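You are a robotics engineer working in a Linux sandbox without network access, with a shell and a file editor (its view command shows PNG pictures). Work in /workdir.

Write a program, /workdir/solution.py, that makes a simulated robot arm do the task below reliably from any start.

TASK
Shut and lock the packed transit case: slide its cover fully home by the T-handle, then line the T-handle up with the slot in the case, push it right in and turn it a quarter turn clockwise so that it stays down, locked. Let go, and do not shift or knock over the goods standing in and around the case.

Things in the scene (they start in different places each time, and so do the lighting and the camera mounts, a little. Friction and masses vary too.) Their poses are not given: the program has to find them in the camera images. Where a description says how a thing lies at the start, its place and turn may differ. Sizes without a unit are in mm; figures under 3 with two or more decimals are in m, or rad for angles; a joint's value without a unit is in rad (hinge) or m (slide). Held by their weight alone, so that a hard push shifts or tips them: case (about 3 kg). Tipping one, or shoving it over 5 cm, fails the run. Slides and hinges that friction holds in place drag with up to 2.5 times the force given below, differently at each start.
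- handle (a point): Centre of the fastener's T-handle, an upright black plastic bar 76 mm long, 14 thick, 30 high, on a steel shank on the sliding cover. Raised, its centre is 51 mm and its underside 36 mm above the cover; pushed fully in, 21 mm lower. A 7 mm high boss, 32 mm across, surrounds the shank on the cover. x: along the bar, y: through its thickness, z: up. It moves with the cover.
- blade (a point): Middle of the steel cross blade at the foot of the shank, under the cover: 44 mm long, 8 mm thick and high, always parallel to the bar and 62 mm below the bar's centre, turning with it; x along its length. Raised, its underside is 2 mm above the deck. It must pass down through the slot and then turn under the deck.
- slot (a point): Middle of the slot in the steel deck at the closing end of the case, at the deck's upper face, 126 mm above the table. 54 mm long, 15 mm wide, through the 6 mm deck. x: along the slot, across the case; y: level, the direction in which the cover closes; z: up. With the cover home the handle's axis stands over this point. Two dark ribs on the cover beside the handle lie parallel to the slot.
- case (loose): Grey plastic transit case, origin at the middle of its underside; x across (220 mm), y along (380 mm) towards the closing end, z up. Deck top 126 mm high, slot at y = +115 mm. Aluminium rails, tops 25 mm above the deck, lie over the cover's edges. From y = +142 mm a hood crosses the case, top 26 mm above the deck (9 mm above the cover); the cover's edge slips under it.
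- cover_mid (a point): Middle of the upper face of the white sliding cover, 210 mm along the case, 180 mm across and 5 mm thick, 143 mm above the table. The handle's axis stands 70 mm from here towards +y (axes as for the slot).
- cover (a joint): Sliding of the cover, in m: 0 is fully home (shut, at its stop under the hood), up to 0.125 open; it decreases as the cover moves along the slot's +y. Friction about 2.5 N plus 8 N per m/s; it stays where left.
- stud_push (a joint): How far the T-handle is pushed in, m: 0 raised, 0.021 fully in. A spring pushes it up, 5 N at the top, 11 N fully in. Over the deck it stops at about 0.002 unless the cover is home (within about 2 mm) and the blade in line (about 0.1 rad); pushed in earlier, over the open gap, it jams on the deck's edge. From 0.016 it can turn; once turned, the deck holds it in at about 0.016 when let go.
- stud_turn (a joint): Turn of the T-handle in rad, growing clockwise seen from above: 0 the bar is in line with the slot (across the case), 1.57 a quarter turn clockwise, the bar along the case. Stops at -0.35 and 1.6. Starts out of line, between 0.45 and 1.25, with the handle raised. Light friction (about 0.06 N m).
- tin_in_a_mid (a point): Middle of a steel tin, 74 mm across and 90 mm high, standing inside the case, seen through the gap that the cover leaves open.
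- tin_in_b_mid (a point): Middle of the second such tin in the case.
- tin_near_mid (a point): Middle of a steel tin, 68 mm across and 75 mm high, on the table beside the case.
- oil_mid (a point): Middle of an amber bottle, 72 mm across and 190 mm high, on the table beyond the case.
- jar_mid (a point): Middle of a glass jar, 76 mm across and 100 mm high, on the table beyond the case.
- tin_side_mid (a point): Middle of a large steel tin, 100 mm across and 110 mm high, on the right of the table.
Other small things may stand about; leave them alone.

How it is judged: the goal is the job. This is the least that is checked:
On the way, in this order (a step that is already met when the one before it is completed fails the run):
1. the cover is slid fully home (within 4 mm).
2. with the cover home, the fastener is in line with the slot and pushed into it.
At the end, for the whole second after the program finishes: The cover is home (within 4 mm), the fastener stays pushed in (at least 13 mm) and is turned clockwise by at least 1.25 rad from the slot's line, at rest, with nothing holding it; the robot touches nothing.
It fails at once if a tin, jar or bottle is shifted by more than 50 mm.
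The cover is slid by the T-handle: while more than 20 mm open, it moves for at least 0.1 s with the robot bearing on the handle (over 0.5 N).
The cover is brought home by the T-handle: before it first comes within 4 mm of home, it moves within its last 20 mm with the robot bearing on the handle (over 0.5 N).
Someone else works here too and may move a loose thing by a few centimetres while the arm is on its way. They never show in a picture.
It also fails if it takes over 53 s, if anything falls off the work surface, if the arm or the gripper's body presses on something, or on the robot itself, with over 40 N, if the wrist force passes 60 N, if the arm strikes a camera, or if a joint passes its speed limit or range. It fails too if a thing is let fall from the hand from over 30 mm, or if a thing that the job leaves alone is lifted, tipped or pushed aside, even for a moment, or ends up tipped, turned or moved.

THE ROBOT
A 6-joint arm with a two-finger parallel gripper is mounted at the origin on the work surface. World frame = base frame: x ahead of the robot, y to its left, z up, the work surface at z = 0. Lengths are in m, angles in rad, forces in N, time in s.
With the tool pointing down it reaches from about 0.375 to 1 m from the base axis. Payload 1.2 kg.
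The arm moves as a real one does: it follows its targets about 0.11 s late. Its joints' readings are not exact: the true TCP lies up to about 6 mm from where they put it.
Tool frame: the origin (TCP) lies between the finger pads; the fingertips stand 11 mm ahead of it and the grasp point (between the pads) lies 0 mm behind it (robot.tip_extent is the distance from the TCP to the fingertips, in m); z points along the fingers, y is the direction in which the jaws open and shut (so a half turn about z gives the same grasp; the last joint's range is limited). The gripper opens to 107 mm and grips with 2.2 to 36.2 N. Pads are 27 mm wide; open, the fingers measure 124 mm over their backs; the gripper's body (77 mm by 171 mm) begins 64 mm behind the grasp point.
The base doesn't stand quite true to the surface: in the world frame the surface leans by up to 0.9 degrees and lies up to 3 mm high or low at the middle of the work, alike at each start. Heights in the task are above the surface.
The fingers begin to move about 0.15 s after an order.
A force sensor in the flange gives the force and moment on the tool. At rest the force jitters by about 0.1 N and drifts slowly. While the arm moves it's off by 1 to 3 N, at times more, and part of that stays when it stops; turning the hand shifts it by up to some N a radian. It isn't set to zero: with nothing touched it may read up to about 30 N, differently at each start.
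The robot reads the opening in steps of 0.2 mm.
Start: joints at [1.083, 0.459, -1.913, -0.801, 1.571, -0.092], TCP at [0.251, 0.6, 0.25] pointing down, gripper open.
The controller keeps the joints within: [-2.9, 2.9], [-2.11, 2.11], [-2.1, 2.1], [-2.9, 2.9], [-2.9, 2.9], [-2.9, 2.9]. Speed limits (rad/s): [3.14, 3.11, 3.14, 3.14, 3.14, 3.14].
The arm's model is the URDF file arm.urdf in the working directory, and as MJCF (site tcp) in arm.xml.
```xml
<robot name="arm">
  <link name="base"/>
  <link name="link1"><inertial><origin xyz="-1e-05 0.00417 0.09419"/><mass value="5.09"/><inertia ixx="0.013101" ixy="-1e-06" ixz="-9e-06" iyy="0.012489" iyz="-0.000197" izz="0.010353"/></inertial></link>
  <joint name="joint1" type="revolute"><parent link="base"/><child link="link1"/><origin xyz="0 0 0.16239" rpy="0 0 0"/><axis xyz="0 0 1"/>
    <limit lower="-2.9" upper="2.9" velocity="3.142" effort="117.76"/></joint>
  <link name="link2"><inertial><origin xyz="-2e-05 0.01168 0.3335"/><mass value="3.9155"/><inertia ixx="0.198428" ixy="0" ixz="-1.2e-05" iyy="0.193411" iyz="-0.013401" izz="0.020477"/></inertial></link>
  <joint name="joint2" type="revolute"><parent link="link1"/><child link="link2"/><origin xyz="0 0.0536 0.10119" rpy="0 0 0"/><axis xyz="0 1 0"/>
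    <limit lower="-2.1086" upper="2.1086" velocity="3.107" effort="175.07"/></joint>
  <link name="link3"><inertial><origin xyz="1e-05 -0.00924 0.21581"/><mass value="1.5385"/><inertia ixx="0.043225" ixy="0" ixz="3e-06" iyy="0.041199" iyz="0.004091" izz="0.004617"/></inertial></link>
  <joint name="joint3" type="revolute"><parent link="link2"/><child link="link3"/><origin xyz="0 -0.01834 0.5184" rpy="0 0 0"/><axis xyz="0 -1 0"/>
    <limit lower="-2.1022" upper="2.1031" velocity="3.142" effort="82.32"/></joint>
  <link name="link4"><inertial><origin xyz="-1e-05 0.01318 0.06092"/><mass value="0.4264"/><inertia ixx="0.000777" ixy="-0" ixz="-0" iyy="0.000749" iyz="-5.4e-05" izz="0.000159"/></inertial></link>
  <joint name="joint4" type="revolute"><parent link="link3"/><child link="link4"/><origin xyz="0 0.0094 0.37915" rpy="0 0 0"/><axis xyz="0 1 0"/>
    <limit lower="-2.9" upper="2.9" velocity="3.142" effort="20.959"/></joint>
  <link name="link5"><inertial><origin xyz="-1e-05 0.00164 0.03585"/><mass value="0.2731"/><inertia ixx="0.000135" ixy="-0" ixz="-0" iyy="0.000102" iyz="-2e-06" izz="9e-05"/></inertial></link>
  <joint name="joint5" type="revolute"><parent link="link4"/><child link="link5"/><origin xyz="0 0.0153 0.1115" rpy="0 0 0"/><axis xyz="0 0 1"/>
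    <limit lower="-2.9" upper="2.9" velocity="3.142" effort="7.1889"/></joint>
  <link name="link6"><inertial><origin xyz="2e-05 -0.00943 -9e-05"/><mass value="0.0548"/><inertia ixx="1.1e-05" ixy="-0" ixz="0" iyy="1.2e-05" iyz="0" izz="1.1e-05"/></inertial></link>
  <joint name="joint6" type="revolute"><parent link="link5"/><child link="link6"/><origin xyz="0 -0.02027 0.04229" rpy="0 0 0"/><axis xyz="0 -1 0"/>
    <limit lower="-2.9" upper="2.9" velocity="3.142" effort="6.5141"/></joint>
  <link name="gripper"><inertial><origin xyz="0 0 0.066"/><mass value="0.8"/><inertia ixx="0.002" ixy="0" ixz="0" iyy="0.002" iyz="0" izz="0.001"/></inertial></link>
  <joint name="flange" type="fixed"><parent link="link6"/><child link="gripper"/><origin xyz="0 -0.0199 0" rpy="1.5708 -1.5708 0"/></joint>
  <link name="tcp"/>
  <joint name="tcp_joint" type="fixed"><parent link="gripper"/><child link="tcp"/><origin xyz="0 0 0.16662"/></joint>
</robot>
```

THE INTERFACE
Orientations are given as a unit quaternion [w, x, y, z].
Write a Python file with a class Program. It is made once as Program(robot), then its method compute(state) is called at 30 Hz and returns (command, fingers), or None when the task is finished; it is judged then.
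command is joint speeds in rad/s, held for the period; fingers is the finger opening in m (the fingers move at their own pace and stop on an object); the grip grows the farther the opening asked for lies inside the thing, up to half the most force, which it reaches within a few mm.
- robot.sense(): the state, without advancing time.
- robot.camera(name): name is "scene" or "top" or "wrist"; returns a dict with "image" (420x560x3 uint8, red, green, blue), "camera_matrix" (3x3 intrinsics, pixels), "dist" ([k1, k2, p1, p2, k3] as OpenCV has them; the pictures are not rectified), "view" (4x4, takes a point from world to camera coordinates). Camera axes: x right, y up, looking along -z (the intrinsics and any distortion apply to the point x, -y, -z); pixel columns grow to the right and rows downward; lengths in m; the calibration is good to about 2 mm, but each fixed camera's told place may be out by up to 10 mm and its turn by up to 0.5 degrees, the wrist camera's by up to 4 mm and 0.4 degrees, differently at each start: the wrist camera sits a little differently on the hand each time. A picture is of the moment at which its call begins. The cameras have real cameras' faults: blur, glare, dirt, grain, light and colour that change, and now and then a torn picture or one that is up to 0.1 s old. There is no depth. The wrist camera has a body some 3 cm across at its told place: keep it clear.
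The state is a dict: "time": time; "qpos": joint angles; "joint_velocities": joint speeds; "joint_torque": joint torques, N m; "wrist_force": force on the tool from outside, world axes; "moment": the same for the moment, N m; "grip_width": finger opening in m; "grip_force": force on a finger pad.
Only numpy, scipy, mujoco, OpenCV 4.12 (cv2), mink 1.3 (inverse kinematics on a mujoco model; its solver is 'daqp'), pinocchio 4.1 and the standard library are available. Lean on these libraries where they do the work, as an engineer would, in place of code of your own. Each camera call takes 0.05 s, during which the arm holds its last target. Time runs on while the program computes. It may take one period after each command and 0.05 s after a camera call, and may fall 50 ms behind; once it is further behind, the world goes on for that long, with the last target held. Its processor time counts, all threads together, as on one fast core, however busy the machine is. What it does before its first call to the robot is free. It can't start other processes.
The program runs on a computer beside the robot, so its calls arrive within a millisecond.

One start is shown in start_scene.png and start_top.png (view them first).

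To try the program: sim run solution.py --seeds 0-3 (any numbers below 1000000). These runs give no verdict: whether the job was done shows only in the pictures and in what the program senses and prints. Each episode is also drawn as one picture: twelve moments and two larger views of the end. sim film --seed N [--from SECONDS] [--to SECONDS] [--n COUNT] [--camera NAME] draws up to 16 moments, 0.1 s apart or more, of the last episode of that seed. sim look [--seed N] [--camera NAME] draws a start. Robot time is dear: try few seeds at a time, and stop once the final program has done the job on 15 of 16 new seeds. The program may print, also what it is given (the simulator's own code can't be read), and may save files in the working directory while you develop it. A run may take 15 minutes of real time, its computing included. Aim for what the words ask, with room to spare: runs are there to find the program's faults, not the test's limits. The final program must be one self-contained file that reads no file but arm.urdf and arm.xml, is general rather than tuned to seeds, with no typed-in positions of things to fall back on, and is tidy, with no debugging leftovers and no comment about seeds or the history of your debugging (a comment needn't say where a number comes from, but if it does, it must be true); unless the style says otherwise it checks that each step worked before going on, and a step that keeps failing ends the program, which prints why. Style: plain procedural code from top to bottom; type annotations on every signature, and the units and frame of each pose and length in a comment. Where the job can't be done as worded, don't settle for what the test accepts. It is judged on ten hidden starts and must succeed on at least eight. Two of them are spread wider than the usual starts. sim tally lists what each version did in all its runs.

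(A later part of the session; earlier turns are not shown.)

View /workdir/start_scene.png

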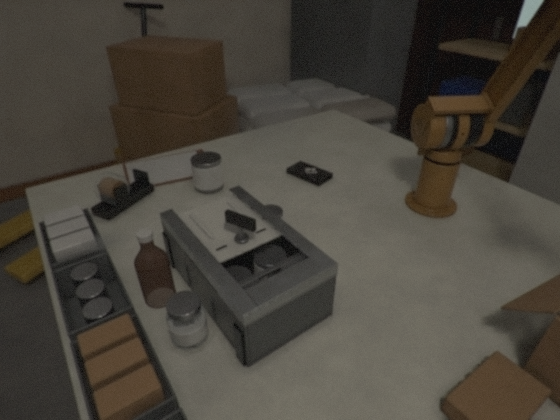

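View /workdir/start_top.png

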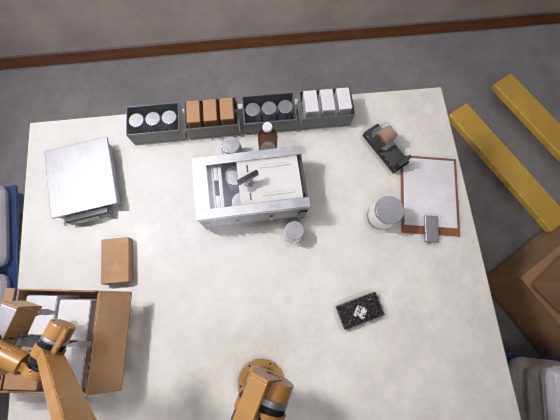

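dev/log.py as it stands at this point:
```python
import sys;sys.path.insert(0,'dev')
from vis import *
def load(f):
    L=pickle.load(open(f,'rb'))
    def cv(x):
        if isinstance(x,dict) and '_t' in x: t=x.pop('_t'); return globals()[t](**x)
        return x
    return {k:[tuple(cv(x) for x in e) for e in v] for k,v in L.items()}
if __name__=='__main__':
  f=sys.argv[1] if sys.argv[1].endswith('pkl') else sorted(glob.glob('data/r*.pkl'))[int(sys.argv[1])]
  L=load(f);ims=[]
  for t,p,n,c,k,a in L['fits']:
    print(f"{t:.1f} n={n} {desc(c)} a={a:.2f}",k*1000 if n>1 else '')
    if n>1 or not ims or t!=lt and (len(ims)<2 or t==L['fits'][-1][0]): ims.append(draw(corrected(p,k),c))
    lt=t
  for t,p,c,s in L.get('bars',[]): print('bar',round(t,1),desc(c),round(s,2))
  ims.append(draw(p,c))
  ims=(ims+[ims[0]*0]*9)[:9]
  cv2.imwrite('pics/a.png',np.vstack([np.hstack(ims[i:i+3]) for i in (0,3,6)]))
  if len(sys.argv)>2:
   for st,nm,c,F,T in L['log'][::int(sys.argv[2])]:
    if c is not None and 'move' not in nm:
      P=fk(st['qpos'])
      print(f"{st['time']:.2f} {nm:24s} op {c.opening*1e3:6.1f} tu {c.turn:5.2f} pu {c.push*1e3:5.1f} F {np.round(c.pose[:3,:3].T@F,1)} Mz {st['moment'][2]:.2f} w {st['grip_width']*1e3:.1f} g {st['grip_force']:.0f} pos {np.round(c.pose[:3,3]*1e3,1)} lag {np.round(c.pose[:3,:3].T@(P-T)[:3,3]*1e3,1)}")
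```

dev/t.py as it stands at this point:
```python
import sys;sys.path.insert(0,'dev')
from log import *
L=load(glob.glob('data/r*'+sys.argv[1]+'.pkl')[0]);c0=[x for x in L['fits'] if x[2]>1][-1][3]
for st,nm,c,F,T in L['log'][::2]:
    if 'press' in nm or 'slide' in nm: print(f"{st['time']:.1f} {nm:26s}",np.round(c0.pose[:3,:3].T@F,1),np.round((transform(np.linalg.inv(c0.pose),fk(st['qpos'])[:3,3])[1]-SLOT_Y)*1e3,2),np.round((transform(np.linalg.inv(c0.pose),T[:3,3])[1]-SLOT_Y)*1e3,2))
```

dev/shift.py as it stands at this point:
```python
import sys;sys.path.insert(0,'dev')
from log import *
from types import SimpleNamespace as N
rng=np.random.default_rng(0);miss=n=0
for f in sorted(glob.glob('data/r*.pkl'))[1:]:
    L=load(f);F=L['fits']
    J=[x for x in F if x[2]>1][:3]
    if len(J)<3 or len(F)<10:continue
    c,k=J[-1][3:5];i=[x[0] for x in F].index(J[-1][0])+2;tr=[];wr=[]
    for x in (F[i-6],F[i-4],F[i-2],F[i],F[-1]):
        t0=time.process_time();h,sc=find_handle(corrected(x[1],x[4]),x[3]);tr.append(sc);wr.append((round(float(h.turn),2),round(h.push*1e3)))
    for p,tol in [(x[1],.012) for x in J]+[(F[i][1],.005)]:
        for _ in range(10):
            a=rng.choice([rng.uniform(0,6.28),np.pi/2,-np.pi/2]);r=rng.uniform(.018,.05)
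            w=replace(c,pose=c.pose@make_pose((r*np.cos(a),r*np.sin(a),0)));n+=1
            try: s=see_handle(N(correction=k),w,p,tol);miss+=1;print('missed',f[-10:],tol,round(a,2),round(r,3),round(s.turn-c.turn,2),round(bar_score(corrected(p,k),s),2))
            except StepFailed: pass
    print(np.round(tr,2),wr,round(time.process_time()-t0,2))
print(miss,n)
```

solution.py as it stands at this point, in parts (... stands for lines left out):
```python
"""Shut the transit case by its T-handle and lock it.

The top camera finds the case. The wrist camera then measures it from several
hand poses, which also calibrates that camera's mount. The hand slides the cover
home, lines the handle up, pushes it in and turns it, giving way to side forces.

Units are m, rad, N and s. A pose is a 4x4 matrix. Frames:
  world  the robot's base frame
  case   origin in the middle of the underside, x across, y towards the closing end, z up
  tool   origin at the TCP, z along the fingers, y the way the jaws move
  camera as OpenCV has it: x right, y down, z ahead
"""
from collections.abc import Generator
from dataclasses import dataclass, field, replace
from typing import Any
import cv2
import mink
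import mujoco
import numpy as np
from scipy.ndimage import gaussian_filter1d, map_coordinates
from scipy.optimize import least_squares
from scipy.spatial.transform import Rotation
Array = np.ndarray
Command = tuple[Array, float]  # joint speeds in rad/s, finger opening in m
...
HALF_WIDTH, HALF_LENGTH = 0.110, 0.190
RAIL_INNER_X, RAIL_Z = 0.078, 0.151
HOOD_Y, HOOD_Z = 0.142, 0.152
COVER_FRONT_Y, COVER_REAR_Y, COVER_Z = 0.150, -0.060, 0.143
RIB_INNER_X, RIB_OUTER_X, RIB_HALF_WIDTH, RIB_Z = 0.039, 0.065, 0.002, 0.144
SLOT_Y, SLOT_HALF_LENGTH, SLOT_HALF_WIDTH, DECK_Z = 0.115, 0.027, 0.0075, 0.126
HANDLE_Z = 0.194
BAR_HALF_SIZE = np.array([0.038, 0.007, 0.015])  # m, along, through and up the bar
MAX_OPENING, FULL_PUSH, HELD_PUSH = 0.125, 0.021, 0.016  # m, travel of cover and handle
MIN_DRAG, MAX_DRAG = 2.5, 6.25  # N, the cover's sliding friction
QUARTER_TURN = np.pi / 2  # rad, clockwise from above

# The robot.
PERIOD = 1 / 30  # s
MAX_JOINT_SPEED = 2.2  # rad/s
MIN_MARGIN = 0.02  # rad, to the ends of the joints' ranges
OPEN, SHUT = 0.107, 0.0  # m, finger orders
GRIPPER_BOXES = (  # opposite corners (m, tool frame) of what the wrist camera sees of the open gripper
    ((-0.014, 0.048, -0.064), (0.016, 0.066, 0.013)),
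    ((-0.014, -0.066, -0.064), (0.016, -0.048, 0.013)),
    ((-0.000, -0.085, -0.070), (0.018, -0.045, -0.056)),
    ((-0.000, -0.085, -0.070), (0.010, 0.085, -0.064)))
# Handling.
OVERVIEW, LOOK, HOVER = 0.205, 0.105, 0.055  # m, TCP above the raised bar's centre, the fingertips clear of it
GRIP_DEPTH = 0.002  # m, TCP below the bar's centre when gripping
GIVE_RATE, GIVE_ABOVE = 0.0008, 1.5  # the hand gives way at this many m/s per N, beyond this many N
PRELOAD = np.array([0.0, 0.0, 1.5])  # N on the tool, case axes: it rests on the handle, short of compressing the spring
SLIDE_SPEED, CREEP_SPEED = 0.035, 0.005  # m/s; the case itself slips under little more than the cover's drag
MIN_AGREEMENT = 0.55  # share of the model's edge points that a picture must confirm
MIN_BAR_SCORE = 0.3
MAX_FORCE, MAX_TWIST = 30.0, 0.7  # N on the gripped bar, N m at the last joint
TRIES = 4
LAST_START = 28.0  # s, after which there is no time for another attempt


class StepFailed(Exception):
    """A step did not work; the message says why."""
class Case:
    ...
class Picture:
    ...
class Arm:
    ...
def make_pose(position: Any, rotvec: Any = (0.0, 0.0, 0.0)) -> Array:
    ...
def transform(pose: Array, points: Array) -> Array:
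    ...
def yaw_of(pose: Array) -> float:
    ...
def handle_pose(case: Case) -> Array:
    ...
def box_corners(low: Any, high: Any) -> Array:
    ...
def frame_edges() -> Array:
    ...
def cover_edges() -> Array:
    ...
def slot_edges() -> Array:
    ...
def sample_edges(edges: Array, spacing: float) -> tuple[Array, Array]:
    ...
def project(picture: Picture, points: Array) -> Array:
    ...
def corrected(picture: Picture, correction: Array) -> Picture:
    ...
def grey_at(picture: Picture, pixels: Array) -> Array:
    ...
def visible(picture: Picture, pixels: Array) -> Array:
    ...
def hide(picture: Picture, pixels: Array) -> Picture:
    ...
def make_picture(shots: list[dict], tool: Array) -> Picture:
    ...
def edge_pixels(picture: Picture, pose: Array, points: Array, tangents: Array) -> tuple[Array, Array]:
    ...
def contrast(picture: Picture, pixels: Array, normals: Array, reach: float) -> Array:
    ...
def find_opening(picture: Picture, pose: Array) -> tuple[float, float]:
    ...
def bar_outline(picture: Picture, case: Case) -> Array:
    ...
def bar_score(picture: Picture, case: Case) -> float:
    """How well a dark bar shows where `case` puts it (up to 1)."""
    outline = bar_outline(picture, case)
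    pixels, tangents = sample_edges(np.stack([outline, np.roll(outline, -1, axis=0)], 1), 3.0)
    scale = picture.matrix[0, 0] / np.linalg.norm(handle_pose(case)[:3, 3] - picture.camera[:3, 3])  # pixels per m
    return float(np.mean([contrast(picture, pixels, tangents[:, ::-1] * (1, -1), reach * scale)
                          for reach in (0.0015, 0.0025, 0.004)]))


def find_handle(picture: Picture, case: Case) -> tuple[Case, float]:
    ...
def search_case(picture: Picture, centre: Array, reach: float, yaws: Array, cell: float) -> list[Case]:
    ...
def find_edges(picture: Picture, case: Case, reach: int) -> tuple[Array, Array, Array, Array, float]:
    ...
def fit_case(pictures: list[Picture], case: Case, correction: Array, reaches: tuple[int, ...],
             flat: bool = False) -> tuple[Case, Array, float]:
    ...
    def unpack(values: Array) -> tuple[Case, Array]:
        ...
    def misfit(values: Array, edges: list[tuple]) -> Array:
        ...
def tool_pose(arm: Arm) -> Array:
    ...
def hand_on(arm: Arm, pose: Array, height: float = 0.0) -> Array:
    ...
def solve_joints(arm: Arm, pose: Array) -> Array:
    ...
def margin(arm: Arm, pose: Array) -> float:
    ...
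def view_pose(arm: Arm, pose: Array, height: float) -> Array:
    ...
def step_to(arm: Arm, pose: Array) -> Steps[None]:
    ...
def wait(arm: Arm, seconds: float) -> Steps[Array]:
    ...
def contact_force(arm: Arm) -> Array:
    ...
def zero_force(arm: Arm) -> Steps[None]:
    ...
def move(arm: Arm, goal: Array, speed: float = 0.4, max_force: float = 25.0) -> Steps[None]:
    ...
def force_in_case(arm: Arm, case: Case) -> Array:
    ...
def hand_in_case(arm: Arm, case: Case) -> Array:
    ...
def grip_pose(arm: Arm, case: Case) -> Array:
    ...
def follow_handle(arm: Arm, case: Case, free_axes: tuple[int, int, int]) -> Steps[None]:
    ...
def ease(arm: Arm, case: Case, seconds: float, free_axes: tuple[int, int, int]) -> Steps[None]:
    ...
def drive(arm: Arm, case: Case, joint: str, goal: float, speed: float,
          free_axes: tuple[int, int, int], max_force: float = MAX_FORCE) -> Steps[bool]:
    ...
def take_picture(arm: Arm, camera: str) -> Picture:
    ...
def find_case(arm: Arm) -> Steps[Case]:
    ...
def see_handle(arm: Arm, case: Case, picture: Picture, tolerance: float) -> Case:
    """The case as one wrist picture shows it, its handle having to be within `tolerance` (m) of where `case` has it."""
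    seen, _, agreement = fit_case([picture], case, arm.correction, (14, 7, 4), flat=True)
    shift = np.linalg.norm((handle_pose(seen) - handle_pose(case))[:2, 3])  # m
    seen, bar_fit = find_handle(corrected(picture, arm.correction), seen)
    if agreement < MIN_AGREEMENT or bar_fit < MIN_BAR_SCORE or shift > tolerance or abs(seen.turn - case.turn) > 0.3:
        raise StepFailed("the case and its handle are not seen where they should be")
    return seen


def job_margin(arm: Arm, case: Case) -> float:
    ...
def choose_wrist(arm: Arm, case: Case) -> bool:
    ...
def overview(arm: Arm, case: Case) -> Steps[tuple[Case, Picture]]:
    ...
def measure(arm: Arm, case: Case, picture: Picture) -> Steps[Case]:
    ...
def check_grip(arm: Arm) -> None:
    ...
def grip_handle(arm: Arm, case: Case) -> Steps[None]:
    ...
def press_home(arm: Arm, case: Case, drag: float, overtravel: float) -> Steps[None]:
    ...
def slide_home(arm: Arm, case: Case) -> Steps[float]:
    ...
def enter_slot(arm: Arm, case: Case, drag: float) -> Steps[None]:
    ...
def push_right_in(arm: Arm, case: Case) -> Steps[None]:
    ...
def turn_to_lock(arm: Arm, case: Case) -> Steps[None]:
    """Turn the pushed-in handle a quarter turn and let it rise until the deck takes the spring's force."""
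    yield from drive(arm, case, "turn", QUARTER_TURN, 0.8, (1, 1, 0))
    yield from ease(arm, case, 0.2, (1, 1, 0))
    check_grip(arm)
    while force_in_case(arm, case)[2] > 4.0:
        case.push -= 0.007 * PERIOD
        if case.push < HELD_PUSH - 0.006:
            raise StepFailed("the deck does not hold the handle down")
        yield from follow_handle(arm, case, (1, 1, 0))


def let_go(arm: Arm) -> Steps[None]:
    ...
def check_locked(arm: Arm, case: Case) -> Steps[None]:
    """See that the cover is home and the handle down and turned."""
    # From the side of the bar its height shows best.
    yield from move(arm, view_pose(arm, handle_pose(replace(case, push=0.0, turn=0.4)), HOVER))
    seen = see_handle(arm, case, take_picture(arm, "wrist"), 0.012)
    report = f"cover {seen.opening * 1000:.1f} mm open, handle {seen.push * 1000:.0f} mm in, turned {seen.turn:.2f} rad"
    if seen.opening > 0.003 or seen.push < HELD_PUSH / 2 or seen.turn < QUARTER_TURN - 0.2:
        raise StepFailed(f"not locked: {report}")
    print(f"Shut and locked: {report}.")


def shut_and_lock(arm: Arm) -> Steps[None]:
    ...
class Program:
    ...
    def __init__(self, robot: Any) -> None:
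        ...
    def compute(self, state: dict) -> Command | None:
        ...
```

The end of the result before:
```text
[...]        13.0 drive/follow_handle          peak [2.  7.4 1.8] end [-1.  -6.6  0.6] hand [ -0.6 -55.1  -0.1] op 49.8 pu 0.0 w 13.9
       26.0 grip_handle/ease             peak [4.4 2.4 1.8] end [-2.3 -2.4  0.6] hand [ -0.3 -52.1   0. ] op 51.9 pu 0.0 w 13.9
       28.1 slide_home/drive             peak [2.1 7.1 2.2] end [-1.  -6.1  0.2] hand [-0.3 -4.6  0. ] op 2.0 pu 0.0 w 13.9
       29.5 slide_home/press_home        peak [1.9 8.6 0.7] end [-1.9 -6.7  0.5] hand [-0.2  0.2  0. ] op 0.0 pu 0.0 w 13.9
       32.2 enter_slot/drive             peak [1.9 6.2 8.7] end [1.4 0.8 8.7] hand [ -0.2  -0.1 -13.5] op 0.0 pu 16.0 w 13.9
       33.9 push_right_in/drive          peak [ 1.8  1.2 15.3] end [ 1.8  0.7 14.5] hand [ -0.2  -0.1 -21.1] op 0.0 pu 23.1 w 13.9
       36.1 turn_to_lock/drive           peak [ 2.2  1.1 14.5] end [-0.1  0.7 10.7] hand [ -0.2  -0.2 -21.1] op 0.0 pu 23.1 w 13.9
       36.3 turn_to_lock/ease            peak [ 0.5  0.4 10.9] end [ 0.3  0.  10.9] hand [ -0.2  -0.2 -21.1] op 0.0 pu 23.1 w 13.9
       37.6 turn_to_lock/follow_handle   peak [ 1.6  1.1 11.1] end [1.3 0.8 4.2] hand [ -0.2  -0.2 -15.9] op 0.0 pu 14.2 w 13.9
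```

```bash
cd /workdir; cat > dev/t.py <<'E'
import sys;sys.path.insert(0,'dev')
from log import *
L=load(sorted(glob.glob('data/r*.pkl'))[-1]);row=[]
for t,p,c,s in L['bars'][1:5]:
    im=draw(p,c);u=project(p,handle_pose(c)[:3,3][None])[0]
    row.append(cv2.resize(cv2.getRectSubPix(im,(220,220),tuple(map(float,u))),None,fx=2,fy=2,interpolation=cv2.INTER_CUBIC))
cv2.imwrite('pics/a.png',np.hstack(row))
E
python dev/t.py
```

View /workdir/pics/a.png

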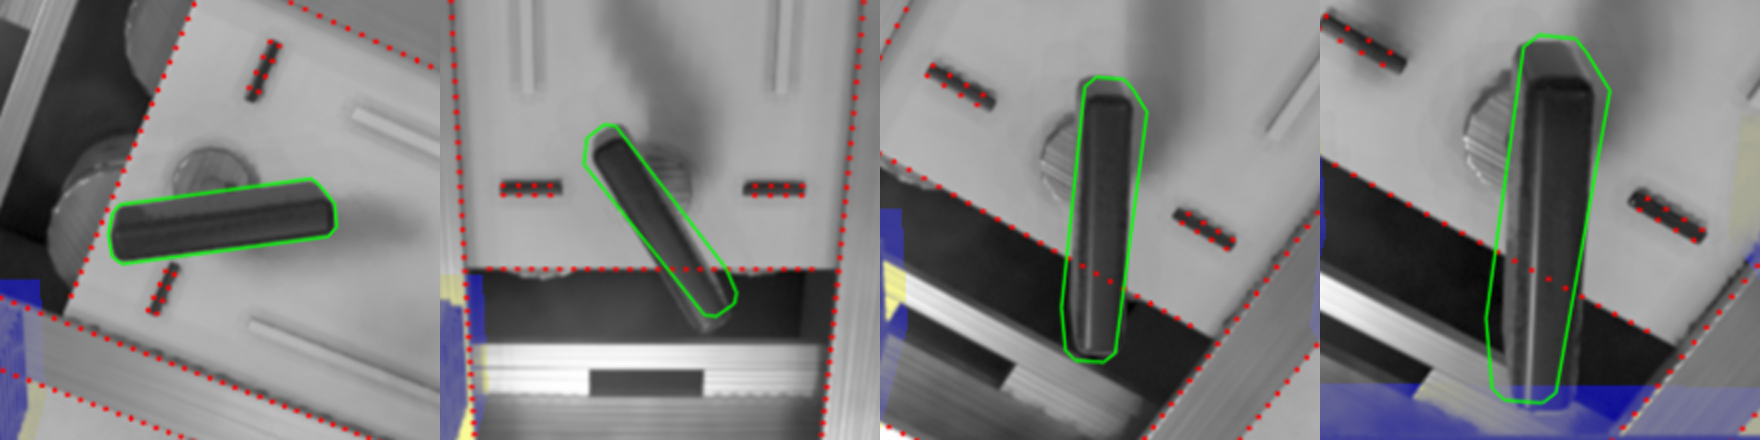

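```bash
cd /workdir; python - <<'E'
s=open('solution.py').read()
a='''    return float(np.mean([contrast(picture, pixels, tangents[:, ::-1] * (1, -1), reach * scale)
                          for reach in (0.0015, 0.0025, 0.004)]))'''
assert a in s
s=s.replace(a,'''    steps = np.mean([contrast(picture, pixels, tangents[:, ::-1] * (1, -1), reach * scale)
                     for reach in (0.0012, 0.002, 0.003)], axis=0)
    # Over the open gap the bar is the brighter of the two, which counts half.
    return float(np.maximum(steps, -0.5 * steps).mean())''')
s=s.replace("MIN_BAR_SCORE = 0.3\n","MIN_BAR_SCORE = 0.35\n")
open('solution.py','w').write(s)
E
python dev/shift.py | cut -c1-120
```

```text
[0.88 0.69 0.74 0.68 0.77] [(1.03, 1), (1.0, -5), (1.04, -4), (1.03, 3), (1.57, 15)] 5.57
[0.93 0.64 0.77 0.67 0.9 ] [(0.75, 0), (0.76, 2), (0.73, -2), (0.76, 5), (1.55, 16)] 4.89
[0.85 0.85 0.85 0.84 0.85] [(0.8, 1), (0.78, 1), (0.8, 1), (0.78, 0), (0.78, 0)] 6.1
[0.78 0.9  0.94 0.74 0.82] [(0.79, 0), (0.78, -3), (0.79, -1), (0.77, 0), (1.58, 15)] 4.52
missed 238172.pkl 0.012 1.57 0.022 -0.29 0.37
missed 238172.pkl 0.012 1.2 0.02 -0.29 0.37
[0.87 0.83 0.94 0.79 0.87] [(0.8, -1), (0.81, -1), (0.81, 0), (0.78, 4), (1.57, 14)] 4.16
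[0.75 0.86 0.93 0.65 0.82] [(0.96, 0), (0.96, -2), (0.97, -3), (0.97, -2), (1.56, 13)] 4.09
[0.84 0.86 0.84 0.77 0.77] [(0.76, 0), (0.76, 1), (0.73, -1), (0.72, 2), (0.12, 3)] 4.39
missed 414018.pkl 0.005 1.57 0.023 -0.3 0.41
missed 414018.pkl 0.005 1.5 0.027 -0.3 0.41
[0.84 0.86 0.84 0.77 0.82] [(0.76, 0), (0.76, 0), (0.73, 0), (0.72, 2), (1.58, 14)] 5.06
[0.92 0.62 0.87 0.65 0.89] [(0.76, 1), (0.78, 1), (0.75, -1), (0.7, -2), (1.56, 15)] 5.26
[0.75 0.95 0.82 0.73 0.74] [(1.18, -2), (1.17, -4), (1.17, -1), (1.16, 3), (1.58, 16)] 4.97
[0.84 0.93 0.98 0.76 0.91] [(1.16, 1), (1.14, 0), (1.16, 1), (1.18, 2), (1.58, 16)] 4.87
[0.79 0.85 0.9  0.71 0.8 ] [(0.55, 0), (0.56, -3), (0.56, -2), (0.53, 1), (1.58, 15)] 5.19
[0.91 0.85 0.78 0.64 0.82] [(1.18, -2), (1.2, 0), (1.18, -2), (1.19, -2), (1.56, 13)] 5.68
missed 232890.pkl 0.012 1.57 0.026 0.25 0.48
missed 232890.pkl 0.012 1.57 0.019 0.18 0.43
[0.84 0.93 0.99 0.79 0.91] [(1.16, 1), (1.14, 0), (1.15, 1), (1.17, 2), (1.58, 16)] 6.22
[0.88 0.7  0.74 0.33 0.77] [(1.03, 1), (1.0, -5), (1.05, -4), (1.62, 1), (1.57, 15)] 5.5
[0.88 0.7  0.73 0.62 0.81] [(1.03, 1), (1.0, -5), (1.05, -4), (1.0, 0), (1.57, 16)] 6.82
6 640
```

```bash
cd /workdir; python - <<'E'
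s=open('solution.py').read()
def rep(a,b):
    global s
    assert s.count(a)==1,a
    s=s.replace(a,b)
rep("MIN_BAR_SCORE = 0.35\n","MIN_BAR_SCORE = 0.45  # see bar_score()\n")
rep("abs(seen.turn - case.turn) > 0.3","abs(seen.turn - case.turn) > 0.2")
rep('''    print(f"Shut and locked: {report}.")''','''    shift = np.linalg.norm((seen.pose - case.pose)[:2, 3])  # m
    print(f"Shut and locked: {report}; the case is {shift * 1000:.1f} mm from where it was gripped.")''')
rep("    yield from drive(arm, case, \"turn\", QUARTER_TURN","    yield from drive(arm, case, \"turn\", QUARTER_TURN")
rep("MAX_OPENING, FULL_PUSH","MAX_OPENING, FULL_PUSH")
rep('''hand poses, which also calibrates that camera's mount. The hand slides the cover
home, lines the handle up, pushes it in and turns it, giving way to side forces.
''','''hand poses, which also calibrates that camera's mount. The hand slides the cover
home, lines the handle up, pushes it in and turns it, giving way to side forces.
For a case near the base, the wrist is first folded back under the forearm.
''')
open('solution.py','w').write(s)
E
cat solution.py dev/tail.py > dev/fa.py; cat >> dev/fa.py <<'E'
_dr=drive
def drive(arm,case,joint,goal,*a):
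    if joint=='turn' and goal==0.0: goal=0.5
    return (yield from _dr(arm,case,joint,goal,*a))
E
sim run dev/fa.py --seeds 8;  python dev/summ.py 1 v; awk 'length>120{print FNR": "length}' solution.py; sed -n 1,110p solution.py; sed -n '/^# -* motion/,$p' solution.py
```

```text
seed 8: ran (30.58 s, 1.33 s of it while the program computed)
  peaks (forces smoothed over 0.04 s; joint_speed as a share of its limit): {'wrist_N': 20.47, 'joint_speed': 0.7}
  printed:
    Shut and locked: cover 0.1 mm open, handle 15 mm in, turned 1.56 rad; the case is 0.4 mm from where it was gripped.
    /workdir/data/r1799224538585905935.pkl
seed 8 drawn, picture: /workdir/pics/film_27_8.png
1 run
85905935.pkl agree 0.95 1.00 0.91 0.94 0.99 0.95 0.90 0.90 0.89 0.93 | bars (0.76,3,0.91) (0.76,1,0.92) (0.78,1,0.62) (0.75,-2,0.86) (0.71,-2,0.66) (1.56,15,0.90)
    [ 0.6084  0.204  -0.0022] yaw 0.1524 n [0.0009 0.0116] op 0.1151 turn 0.76 push 0.0000 [ 1.2 -0.7 -0.2  1.9 -3.4 -1.6  5.1  1.7]
    top err [-0.3 -9.3] grasp chk [-0.1 -0.1] end shift [ 0.3 -0.2] 0.0017
       11.2 grip_handle/ease             peak [3.8 1.9 3.9] end [-1.9 -1.8  0.6] hand [  -0.2 -115.4    0.1] op 115.1 pu 0.0 w 13.9
       15.0 slide_home/drive             peak [1.9 6.2 2.5] end [-1.5 -5.2  2.3] hand [ 0.2 -3.5  0.6] op 2.0 pu 0.0 w 13.9
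       16.1 slide_home/press_home        peak [2.5 7.8 4. ] end [-2.4 -6.6  4. ] hand [ 0.3 -0.4  0.6] op 0.0 pu 0.0 w 13.9
       18.5 enter_slot/drive             peak [ 8.   6.1 19.1] end [1.5 1.2 2.4] hand [-0.2 -0.8  0.6] op 0.0 pu 0.0 w 13.9
       19.8 enter_slot/press_home        peak [2.7 8.5 4.6] end [-2.2 -6.7  4.5] hand [-0.1 -0.3  0.1] op 0.0 pu 0.0 w 13.9
       21.0 enter_slot/drive             peak [2.8 6.3 8.7] end [-2.8 -2.3  8.5] hand [ -0.2  -0.6 -12.5] op 0.0 pu 16.0 w 13.9
       22.8 push_right_in/drive          peak [ 5.1  2.5 17.2] end [-1.2 -1.6 11.8] hand [ -0.4  -0.7 -20.5] op 0.0 pu 23.8 w 13.9
       24.9 turn_to_lock/drive           peak [ 1.8  1.7 11.5] end [ 1.6 -0.3 10.7] hand [ -0.3  -0.7 -20.4] op 0.0 pu 23.8 w 13.9
       25.1 turn_to_lock/ease            peak [ 2.5  0.5 11.2] end [ 1.9 -0.5 11. ] hand [ -0.3  -0.7 -20.4] op 0.0 pu 23.8 w 13.9
       26.1 turn_to_lock/follow_handle   peak [ 4.2  0.7 11. ] end [4.2 0.6 4.6] hand [ -0.4  -0.7 -15.3] op 0.0 pu 17.2 w 13.9
224: 121
759: 122
"""Shut the transit case by its T-handle and lock it.

The top camera finds the case. The wrist camera then measures it from several
hand poses, which also calibrates that camera's mount. The hand slides the cover
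home, lines the handle up, pushes it in and turns it, giving way to side forces.
For a case near the base, the wrist is first folded back under the forearm.

Units are m, rad, N and s. A pose is a 4x4 matrix. Frames:
  world  the robot's base frame
  case   origin in the middle of the underside, x across, y towards the closing end, z up
  tool   origin at the TCP, z along the fingers, y the way the jaws move
  camera as OpenCV has it: x right, y down, z ahead
"""
from collections.abc import Generator
from dataclasses import dataclass, field, replace
from typing import Any

import cv2
import mink
import mujoco
import numpy as np
from scipy.ndimage import gaussian_filter1d, map_coordinates
from scipy.optimize import least_squares
from scipy.spatial.transform import Rotation

Array = np.ndarray
Command = tuple[Array, float]  # joint speeds in rad/s, finger opening in m
type Steps[Result] = Generator[Command, None, Result]

# The case: m, case frame, with the cover home and the handle raised.
HALF_WIDTH, HALF_LENGTH = 0.110, 0.190
RAIL_INNER_X, RAIL_Z = 0.078, 0.151
HOOD_Y, HOOD_Z = 0.142, 0.152
COVER_FRONT_Y, COVER_REAR_Y, COVER_Z = 0.150, -0.060, 0.143
RIB_INNER_X, RIB_OUTER_X, RIB_HALF_WIDTH, RIB_Z = 0.039, 0.065, 0.002, 0.144
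SLOT_Y, SLOT_HALF_LENGTH, SLOT_HALF_WIDTH, DECK_Z = 0.115, 0.027, 0.0075, 0.126
HANDLE_Z = 0.194
BAR_HALF_SIZE = np.array([0.038, 0.007, 0.015])  # m, along, through and up the bar
MAX_OPENING, FULL_PUSH, HELD_PUSH = 0.125, 0.021, 0.016  # m, travel of cover and handle
MIN_DRAG, MAX_DRAG = 2.5, 6.25  # N, the cover's sliding friction
QUARTER_TURN = np.pi / 2  # rad, clockwise from above

# The robot.
PERIOD = 1 / 30  # s
MAX_JOINT_SPEED = 2.2  # rad/s
MIN_MARGIN = 0.02  # rad, to the ends of the joints' ranges
OPEN, SHUT = 0.107, 0.0  # m, finger orders
GRIPPER_BOXES = (  # opposite corners (m, tool frame) of what the wrist camera sees of the open gripper
    ((-0.014, 0.048, -0.064), (0.016, 0.066, 0.013)),
    ((-0.014, -0.066, -0.064), (0.016, -0.048, 0.013)),
    ((-0.000, -0.085, -0.070), (0.018, -0.045, -0.056)),
    ((-0.000, -0.085, -0.070), (0.010, 0.085, -0.064)))

# Handling.
OVERVIEW, LOOK, HOVER = 0.205, 0.105, 0.055  # m, TCP above the raised bar's centre, the fingertips clear of it
GRIP_DEPTH = 0.002  # m, TCP below the bar's centre when gripping
GIVE_RATE, GIVE_ABOVE = 0.0008, 1.5  # the hand gives way at this many m/s per N, beyond this many N
PRELOAD = np.array([0.0, 0.0, 1.5])  # N on the tool, case axes: it rests on the handle, short of compressing the spring
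SLIDE_SPEED, CREEP_SPEED = 0.035, 0.005  # m/s; the case itself slips under little more than the cover's drag
MIN_AGREEMENT = 0.55  # share of the model's edge points that a picture must confirm
MIN_BAR_SCORE = 0.45  # see bar_score()
MAX_FORCE, MAX_TWIST = 30.0, 0.7  # N on the gripped bar, N m at the last joint
TRIES = 4
LAST_START = 28.0  # s, after which there is no time for another attempt


class StepFailed(Exception):
    """A step did not work; the message says why."""


@dataclass
class Case:
    """What is known of the case."""
    pose: Array  # case frame in the world, m
    opening: float = 0.0  # m, cover from home
    turn: float = 0.0  # rad, handle clockwise from the slot's line
    push: float = 0.0  # m, handle down from raised
    give: Array = field(default_factory=lambda: np.zeros(3))  # m, case frame: how far the hand has given way


@dataclass
class Picture:
    """A grey picture with its camera's calibration."""
    grey: Array  # logarithm of the brightness, so that differences are contrasts
    matrix: Array  # intrinsics, pixels
    dist: Array
    camera: Array  # told camera pose in the world, m
    tcp: Array  # TCP position in the world, m
    hidden: Array  # True where the gripper is in the way


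@dataclass
class Arm:
    """The robot, its targets and its calibration."""
    robot: Any
    target: mink.Configuration  # joint targets, rad
    scratch: mink.Configuration  # for working out other postures
    task: mink.FrameTask
    limits: list
    state: dict
    fingers: float = OPEN  # m, opening ordered
    folded: bool = False  # the wrist folded back under the forearm, which reaches nearer to the base
    flip: float = 0.0  # rad, 0 or pi: the hand's turn on the bar that suits the last joint
    correction: Array = field(default_factory=lambda: np.zeros(8))  # of the wrist camera, see corrected()
    free_forces: list = field(default_factory=list)  # (tool rotation, reading in N, world) with nothing touched
    world_offset: Array = field(default_factory=lambda: np.zeros(3))  # N, force offset fixed in the world
    tool_offset: Array = field(default_factory=lambda: np.zeros(3))  # N, force offset fixed in the tool


# ---------------------------------------------------------------- geometry
# ---------------------------------------------------------------- motion and force

def tool_pose(arm: Arm) -> Array:
    """The TCP's target pose in the world, m."""
    return arm.target.get_transform_frame_to_world("tcp", "site").as_matrix()


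def hand_on(arm: Arm, pose: Array, height: float = 0.0) -> Array:
    """TCP pose (m, world) pointing down at the world pose `pose` from `height` (m) up its z axis."""
    return pose @ make_pose((0, 0, height), (0, 0, arm.flip)) @ np.diag([1.0, -1.0, -1.0, 1.0])


def solve_joints(arm: Arm, pose: Array) -> Array:
    """Joint angles (rad) for a TCP pose (m, world) on the arm's chosen wrist branch, ignoring their ranges."""
    bearing = np.arctan2(pose[1, 3], pose[0, 3])
    last = (bearing - yaw_of(pose) + np.pi * arm.folded + np.pi) % (2 * np.pi) - np.pi
    middle = (0.8, -1.3, 2.6, -np.pi / 2) if arm.folded else (0.5, -1.9, -0.8, np.pi / 2)
    arm.scratch.update(np.array([bearing, *middle, last]))
    arm.task.set_target(mink.SE3.from_matrix(pose))
    for _ in range(20):
        change = mink.solve_ik(arm.scratch, [arm.task], 1.0, "daqp", damping=1e-3, limits=[])
        arm.scratch.integrate_inplace(change, 1.0)
        if np.abs(arm.task.compute_error(arm.scratch)).max() < 1e-5:
            break
    return arm.scratch.q


def margin(arm: Arm, pose: Array) -> float:
    """How far (rad) the joints stay from their ranges' ends at a TCP pose (m, world); negative out of reach."""
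    joints = solve_joints(arm, pose)
    if np.abs(arm.task.compute_error(arm.scratch)).max() > 1e-3:
        return -np.inf
    return float((arm.scratch.model.jnt_range[:, 1] - np.abs(joints)).min())


def view_pose(arm: Arm, pose: Array, height: float) -> Array:
    """As hand_on(), but leaning about the world pose `pose` (m) as much as the reach demands."""
    point = pose[:3, 3]
    axis = np.cross((0, 0, 1), point) / np.hypot(*point[:2]) * (-1 if arm.folded else 1)
    views = [make_pose(point, lean * axis) @ make_pose(-point) @ hand_on(arm, pose, height)
             for lean in np.arange(0, 0.55, 0.1)]
    return next((view for view in views if margin(arm, view) > 3 * MIN_MARGIN), views[0])


def step_to(arm: Arm, pose: Array) -> Steps[None]:
    """One period's motion towards a TCP pose (m, world)."""
    arm.task.set_target(mink.SE3.from_matrix(pose))
    speeds = mink.solve_ik(arm.target, [arm.task], PERIOD, "daqp", damping=1e-6, limits=arm.limits)
    arm.target.integrate_inplace(speeds, PERIOD)
    yield speeds, arm.fingers


def wait(arm: Arm, seconds: float) -> Steps[Array]:
    """Hold still. Returns the mean force reading (N, world) of the last few periods."""
    readings = []
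    for _ in range(round(seconds / PERIOD)):
        yield np.zeros(6), arm.fingers
        readings.append(arm.state["wrist_force"])
    return np.mean(readings[-3:], axis=0)


def contact_force(arm: Arm) -> Array:
    """Force on the tool from what it touches: N, world."""
    return arm.state["wrist_force"] - arm.world_offset - tool_pose(arm)[:3, :3] @ arm.tool_offset


def zero_force(arm: Arm) -> Steps[None]:
    """Settle with nothing touched and zero the force, learning the offset that turns with the hand."""
    reading = yield from wait(arm, 0.4)
    rotation = tool_pose(arm)[:3, :3]
    arm.free_forces.append((rotation, reading))
    rows = np.vstack([turned - rotation for turned, _ in arm.free_forces])
    changes = np.concatenate([force - reading for _, force in arm.free_forces])
    arm.tool_offset = np.linalg.solve(rows.T @ rows + 0.05 * np.eye(3), rows.T @ changes)
    arm.world_offset = reading - rotation @ arm.tool_offset


def move(arm: Arm, goal: Array, speed: float = 0.4, max_force: float = 25.0) -> Steps[None]:
    """Move the free hand in joint space to a TCP pose (m, world) at a mean `speed` (m/s), then zero the force."""
    if margin(arm, goal) < 0.0:
        raise StepFailed("the hand cannot reach its goal")
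    change = solve_joints(arm, goal) - arm.target.q
    distance = np.linalg.norm((goal - tool_pose(arm))[:3, 3])
    seconds = max(distance / speed, np.pi / 2 * np.abs(change).max() / MAX_JOINT_SPEED, 0.5)
    for share in -np.diff(np.cos(np.linspace(0, np.pi, round(seconds / PERIOD) + 1))) / 2:
        arm.target.integrate_inplace(share * change, 1.0)
        yield share * change / PERIOD, arm.fingers
        if np.linalg.norm(contact_force(arm)) > max_force:
            raise StepFailed("the hand ran into something")
    yield from zero_force(arm)


def force_in_case(arm: Arm, case: Case) -> Array:
    """Force on the tool: N, case axes."""
    return case.pose[:3, :3].T @ contact_force(arm)


def hand_in_case(arm: Arm, case: Case) -> Array:
    """The TCP's place by the joint readings (m, case frame); under load the arm yields by a few mm."""
    arm.scratch.update(arm.state["qpos"])
    return transform(np.linalg.inv(case.pose), arm.scratch.get_transform_frame_to_world("tcp", "site").translation())


def grip_pose(arm: Arm, case: Case) -> Array:
    """TCP pose (m, world) for gripping the bar where `case` has it."""
    return make_pose(case.pose[:3, :3] @ case.give) @ hand_on(arm, handle_pose(case), -GRIP_DEPTH)


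def follow_handle(arm: Arm, case: Case, free_axes: tuple[int, int, int]) -> Steps[None]:
    """One period of carrying the gripped bar to where `case` has it, giving way along the `free_axes` (case frame)."""
    force = force_in_case(arm, case) - PRELOAD
    excess = np.clip(force - np.clip(force, -GIVE_ABOVE, GIVE_ABOVE), -8.0, 8.0)  # N
    case.give = case.give + GIVE_RATE * PERIOD * excess * free_axes
    yield from step_to(arm, grip_pose(arm, case))


def ease(arm: Arm, case: Case, seconds: float, free_axes: tuple[int, int, int]) -> Steps[None]:
    """Hold the bar still, giving way along the `free_axes` (case frame)."""
    for _ in range(round(seconds / PERIOD)):
        yield from follow_handle(arm, case, free_axes)


def drive(arm: Arm, case: Case, joint: str, goal: float, speed: float,
          free_axes: tuple[int, int, int], max_force: float = MAX_FORCE) -> Steps[bool]:
    """Take the case's "opening" (m), "push" (m) or "turn" (rad) to `goal` at `speed` per second.

    Stops early and returns False if the force along the axes that are not free passes `max_force` (N).
    """
    pace = 0.0
    while abs(left := goal - getattr(case, joint)) > 1e-6:
        pace = min(speed, pace + speed * PERIOD / 0.25, np.sqrt(2 * abs(left) * speed / 0.25))
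        setattr(case, joint, getattr(case, joint) + np.clip(left, -pace * PERIOD, pace * PERIOD))
        yield from follow_handle(arm, case, free_axes)
        force = force_in_case(arm, case)
        if np.linalg.norm(force) > MAX_FORCE or abs(arm.state["joint_torque"][5]) > MAX_TWIST:
            raise StepFailed(f"the handle resists its {joint}")
        if np.linalg.norm(force * (1 - np.array(free_axes))) > max_force:
            return False
    return True


# ---------------------------------------------------------------- the job

def take_picture(arm: Arm, camera: str) -> Picture:
    """A picture from the named camera, with the arm at rest."""
    return make_picture([arm.robot.camera(camera) for _ in range(3)], tool_pose(arm))


def find_case(arm: Arm) -> Steps[Case]:
    """Find the case roughly, anywhere in the top camera's view of the space ahead of the robot."""
    for _ in range(TRIES):
        picture = take_picture(arm, "top")
        guesses = search_case(picture, np.array([0.65, 0.0, 0.0]), 0.45, np.radians(np.arange(-180, 180, 3)), 0.005)
        for guess in guesses[:3]:
            case, _, agreement = fit_case([picture], guess, np.zeros(8), (3, 2))
            if agreement > MIN_AGREEMENT:
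                return case
        yield from wait(arm, 0.3)
    raise StepFailed("the top camera does not show the case")


def see_handle(arm: Arm, case: Case, picture: Picture, tolerance: float) -> Case:
    """The case as one wrist picture shows it, its handle having to be within `tolerance` (m) of where `case` has it."""
    seen, _, agreement = fit_case([picture], case, arm.correction, (14, 7, 4), flat=True)
    shift = np.linalg.norm((handle_pose(seen) - handle_pose(case))[:2, 3])  # m
    seen, bar_fit = find_handle(corrected(picture, arm.correction), seen)
    if agreement < MIN_AGREEMENT or bar_fit < MIN_BAR_SCORE or shift > tolerance or abs(seen.turn - case.turn) > 0.2:
        raise StepFailed("the case and its handle are not seen where they should be")
    return seen


def job_margin(arm: Arm, case: Case) -> float:
    """The least joint margin (rad) from gripping the bar to locking it."""
    locked = replace(case, opening=-0.004, turn=QUARTER_TURN, push=FULL_PUSH + 0.004)
    return min(margin(arm, grip_pose(arm, stage)) for stage in (case, locked))


def choose_wrist(arm: Arm, case: Case) -> bool:
    """Choose the wrist branch and the hand's flip that suit the case best. Returns whether they changed."""
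    bearing = np.arctan2(case.pose[1, 3], case.pose[0, 3])
    # The camera is to stay on the far side from the wrist's link throughout the handle's turn.
    flip = 0.0 if np.cos(bearing - yaw_of(case.pose) + 0.35) > 0 else np.pi
    options = [replace(arm, folded=False, flip=flip), replace(arm, folded=True, flip=np.pi - flip)]
    best = max(options, key=lambda option: job_margin(option, case))
    if job_margin(best, case) < MIN_MARGIN:
        best = max(options, key=lambda option: margin(option, grip_pose(option, case)))
    changed = (best.folded, best.flip) != (arm.folded, arm.flip)
    arm.folded, arm.flip = best.folded, best.flip
    return changed


def overview(arm: Arm, case: Case) -> Steps[tuple[Case, Picture]]:
    """Look at the whole case from above, allowing for its having been moved."""
    yield from move(arm, view_pose(arm, case.pose @ make_pose((0, 0, HANDLE_Z)), OVERVIEW))
    picture = take_picture(arm, "wrist")
    view = corrected(picture, arm.correction)
    yaws = yaw_of(case.pose) + np.radians(np.arange(-24, 25, 2))
    for guess in search_case(view, case.pose[:3, 3], 0.08, yaws, 0.003)[:3]:
        seen, _, agreement = fit_case([picture], guess, arm.correction, (8, 4, 3))
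        seen, bar_fit = find_handle(view, seen)
        if agreement > MIN_AGREEMENT and bar_fit > MIN_BAR_SCORE:
            return replace(seen, push=0.0), picture
    raise StepFailed("the wrist camera does not show the case and its handle")


def measure(arm: Arm, case: Case, picture: Picture) -> Steps[Case]:
    """Add views from three hand poses to the overview `picture`, ending above the bar.

    Turning the hand between the views tells the camera's mounting error from the case's place.
    """
    pictures, sightings = [picture], []
    for turn, height in ((-0.4, LOOK), (QUARTER_TURN, LOOK), (case.turn, HOVER)):
        yield from move(arm, view_pose(arm, handle_pose(replace(case, turn=turn)), height))
        pictures.append(take_picture(arm, "wrist"))
        sightings.append(see_handle(arm, case, pictures[-1], 0.012))
        case, correction, agreement = fit_case(pictures, case, arm.correction, (12, 6, 3))
        if agreement < MIN_AGREEMENT:
            raise StepFailed("the pictures of the case disagree")
        arm.correction = correction
    held_down = case.opening < 0.003 and np.median([seen.push for seen in sightings]) > HELD_PUSH / 2
    turn = np.median([case.turn] + [seen.turn for seen in sightings])
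    return replace(case, turn=float(turn), push=HELD_PUSH if held_down else 0.0)


def check_grip(arm: Arm) -> None:
    """Make sure that the bar lies flat between the pads."""
    if abs(arm.state["grip_width"] - 2 * BAR_HALF_SIZE[1]) > 0.004 or arm.state["grip_force"] < 2.0:
        raise StepFailed(f"the bar is not in the grip (opening {arm.state['grip_width'] * 1000:.1f} mm)")


def grip_handle(arm: Arm, case: Case) -> Steps[None]:
    """Come down around the bar, see that it is still there, and grip it."""
    yield from move(arm, grip_pose(arm, case), speed=0.07, max_force=8.0)
    see_handle(arm, case, take_picture(arm, "wrist"), 0.005)
    arm.fingers = SHUT
    yield from ease(arm, case, 1.1, (1, 1, 1))
    check_grip(arm)


def press_home(arm: Arm, case: Case, drag: float, overtravel: float) -> Steps[None]:
    """Creep on until the cover's stop adds to the sliding `drag` (N), then ease off.

    So as not to shove the case, the hand goes at most `overtravel` (m) past the home that the camera saw.
    """
    while -force_in_case(arm, case)[1] < drag + 2.0 and hand_in_case(arm, case)[1] < SLOT_Y + overtravel:
        case.opening -= CREEP_SPEED * PERIOD
        if case.opening < -0.015:
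            raise StepFailed("the hand does not follow its target")
        yield from follow_handle(arm, case, (1, 0, 1))
    case.give, case.opening = case.give - (0, case.opening, 0), 0.0
    yield from ease(arm, case, 0.4, (1, 1, 1))
    short = SLOT_Y - hand_in_case(arm, case)[1]  # m
    if short > 0.003:
        raise StepFailed(f"the cover stops {short * 1000:.0f} mm from home")


def slide_home(arm: Arm, case: Case) -> Steps[float]:
    """Slide the cover to its stop. Returns its drag, N."""
    drag = MAX_DRAG
    if case.opening > 0.008:
        for goal, speed in ((0.005, SLIDE_SPEED), (0.002, 2 * CREEP_SPEED)):
            if not (yield from drive(arm, case, "opening", goal, speed, (1, 0, 1), 15.0)):
                raise StepFailed(f"the cover sticks {case.opening * 1000:.0f} mm from home")
        drag = max(-force_in_case(arm, case)[1], MIN_DRAG)
    yield from press_home(arm, case, drag, 0.0015)
    check_grip(arm)
    return drag


def enter_slot(arm: Arm, case: Case, drag: float) -> Steps[None]:
    """Line the bar up with the slot and push the blade into it. `drag` is the cover's, N."""
    stop = hand_in_case(arm, case)[1]  # m, case frame
    for turn, overtravel in ((0.0, 0.0015), (0.06, 0.005), (-0.06, 0.005)):
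        yield from drive(arm, case, "turn", turn, 0.8, (1, 1, 1))
        if turn != 0.0 or hand_in_case(arm, case)[1] < stop - 0.001:
            yield from press_home(arm, case, drag, overtravel)
        if (yield from drive(arm, case, "push", HELD_PUSH, 0.015, (1, 1, 0), 16.0)):
            return
        yield from drive(arm, case, "push", 0.0, 0.015, (1, 1, 0))
    raise StepFailed("the blade does not enter the slot")


def push_right_in(arm: Arm, case: Case) -> Steps[None]:
    """Push on until the handle's stop adds to the spring's force, then take that load off."""
    spring = max(force_in_case(arm, case)[2], 8.0)  # N
    yield from drive(arm, case, "push", FULL_PUSH + 0.008, 0.007, (1, 1, 0), spring + 5.5)
    depth = HANDLE_Z - GRIP_DEPTH - hand_in_case(arm, case)[2]  # m
    if depth < HELD_PUSH + 0.001:
        raise StepFailed(f"the handle goes in by only {depth * 1000:.0f} mm")
    yield from drive(arm, case, "push", case.push - 0.0015, 0.008, (1, 1, 0))


def turn_to_lock(arm: Arm, case: Case) -> Steps[None]:
    """Turn the pushed-in handle a quarter turn and let it rise until the deck takes the spring's force."""
    yield from drive(arm, case, "turn", QUARTER_TURN, 0.8, (1, 1, 0))
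    yield from ease(arm, case, 0.2, (1, 1, 0))
    check_grip(arm)
    while force_in_case(arm, case)[2] > 4.0:
        case.push -= 0.007 * PERIOD
        if case.push < HELD_PUSH - 0.006:
            raise StepFailed("the deck does not hold the handle down")
        yield from follow_handle(arm, case, (1, 1, 0))


def let_go(arm: Arm) -> Steps[None]:
    """Open the fingers and, if the hand is low, lift it clear of the handle."""
    arm.fingers = OPEN
    if arm.state["grip_width"] < OPEN - 0.005:
        yield from wait(arm, 0.3)
    if tool_pose(arm)[2, 3] < HANDLE_Z + HOVER / 2:
        yield from zero_force(arm)
        here = make_pose((*tool_pose(arm)[:2, 3], HANDLE_Z), (0, 0, yaw_of(tool_pose(arm)) - arm.flip))
        yield from move(arm, view_pose(arm, here, HOVER), speed=0.12)


def check_locked(arm: Arm, case: Case) -> Steps[None]:
    """See that the cover is home and the handle down and turned."""
    # From the side of the bar its height shows best.
    yield from move(arm, view_pose(arm, handle_pose(replace(case, push=0.0, turn=0.4)), HOVER))
    seen = see_handle(arm, case, take_picture(arm, "wrist"), 0.012)
    report = f"cover {seen.opening * 1000:.1f} mm open, handle {seen.push * 1000:.0f} mm in, turned {seen.turn:.2f} rad"
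    if seen.opening > 0.003 or seen.push < HELD_PUSH / 2 or seen.turn < QUARTER_TURN - 0.2:
        raise StepFailed(f"not locked: {report}")
    shift = np.linalg.norm((seen.pose - case.pose)[:2, 3])  # m
    print(f"Shut and locked: {report}; the case is {shift * 1000:.1f} mm from where it was gripped.")


def shut_and_lock(arm: Arm) -> Steps[None]:
    """The whole job. A failed attempt lets go and starts again from a fresh look."""
    yield from zero_force(arm)
    case = yield from find_case(arm)
    yield from move(arm, make_pose((0, 0, HANDLE_Z + OVERVIEW - tool_pose(arm)[2, 3])) @ tool_pose(arm))
    choose_wrist(arm, case)
    for _ in range(TRIES):
        try:
            case, picture = yield from overview(arm, case)
            if job_margin(arm, case) < 2 * MIN_MARGIN and choose_wrist(arm, case):
                case, picture = yield from overview(arm, case)
            case = yield from measure(arm, case, picture)
            yield from grip_handle(arm, case)
            if job_margin(arm, case) < MIN_MARGIN / 2 and case.opening > 0.03:
                # The slide leaves this wrist branch's reach: go half way and take a new grip.
                yield from drive(arm, case, "opening", case.opening / 2, SLIDE_SPEED, (1, 0, 1), 15.0)
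                yield from let_go(arm)
                continue
            if case.push == 0.0:
                drag = yield from slide_home(arm, case)
                yield from enter_slot(arm, case, drag)
            yield from push_right_in(arm, case)
            yield from turn_to_lock(arm, case)
            yield from let_go(arm)
            yield from check_locked(arm, case)
            return
        except StepFailed as failure:
            print(f"Attempt failed at {arm.state['time']:.1f} s: {failure}.")
            yield from let_go(arm)
        if arm.state["time"] > LAST_START:
            raise StepFailed("no time is left for another attempt")
    raise StepFailed(f"no success in {TRIES} attempts")


class Program:
    """Runs shut_and_lock() one period at a time."""

    def __init__(self, robot: Any) -> None:
        model = mujoco.MjModel.from_xml_path("arm.xml")
        speed_limits = {model.joint(index).name: MAX_JOINT_SPEED for index in range(model.njnt)}
        limits = [mink.ConfigurationLimit(model, min_distance_from_limits=0.005), mink.VelocityLimit(model, speed_limits)]
        task = mink.FrameTask("tcp", "site", position_cost=1.0, orientation_cost=0.3)
        state = robot.sense()
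        self.arm = Arm(robot, mink.Configuration(model, state["qpos"]), mink.Configuration(model), task, limits, state)
        self.steps = shut_and_lock(self.arm)

    def compute(self, state: dict) -> Command | None:
        self.arm.state = state
        try:
            return next(self.steps, None)
        except StepFailed as failure:
            print(f"Giving up: {failure}.")
            return None
```

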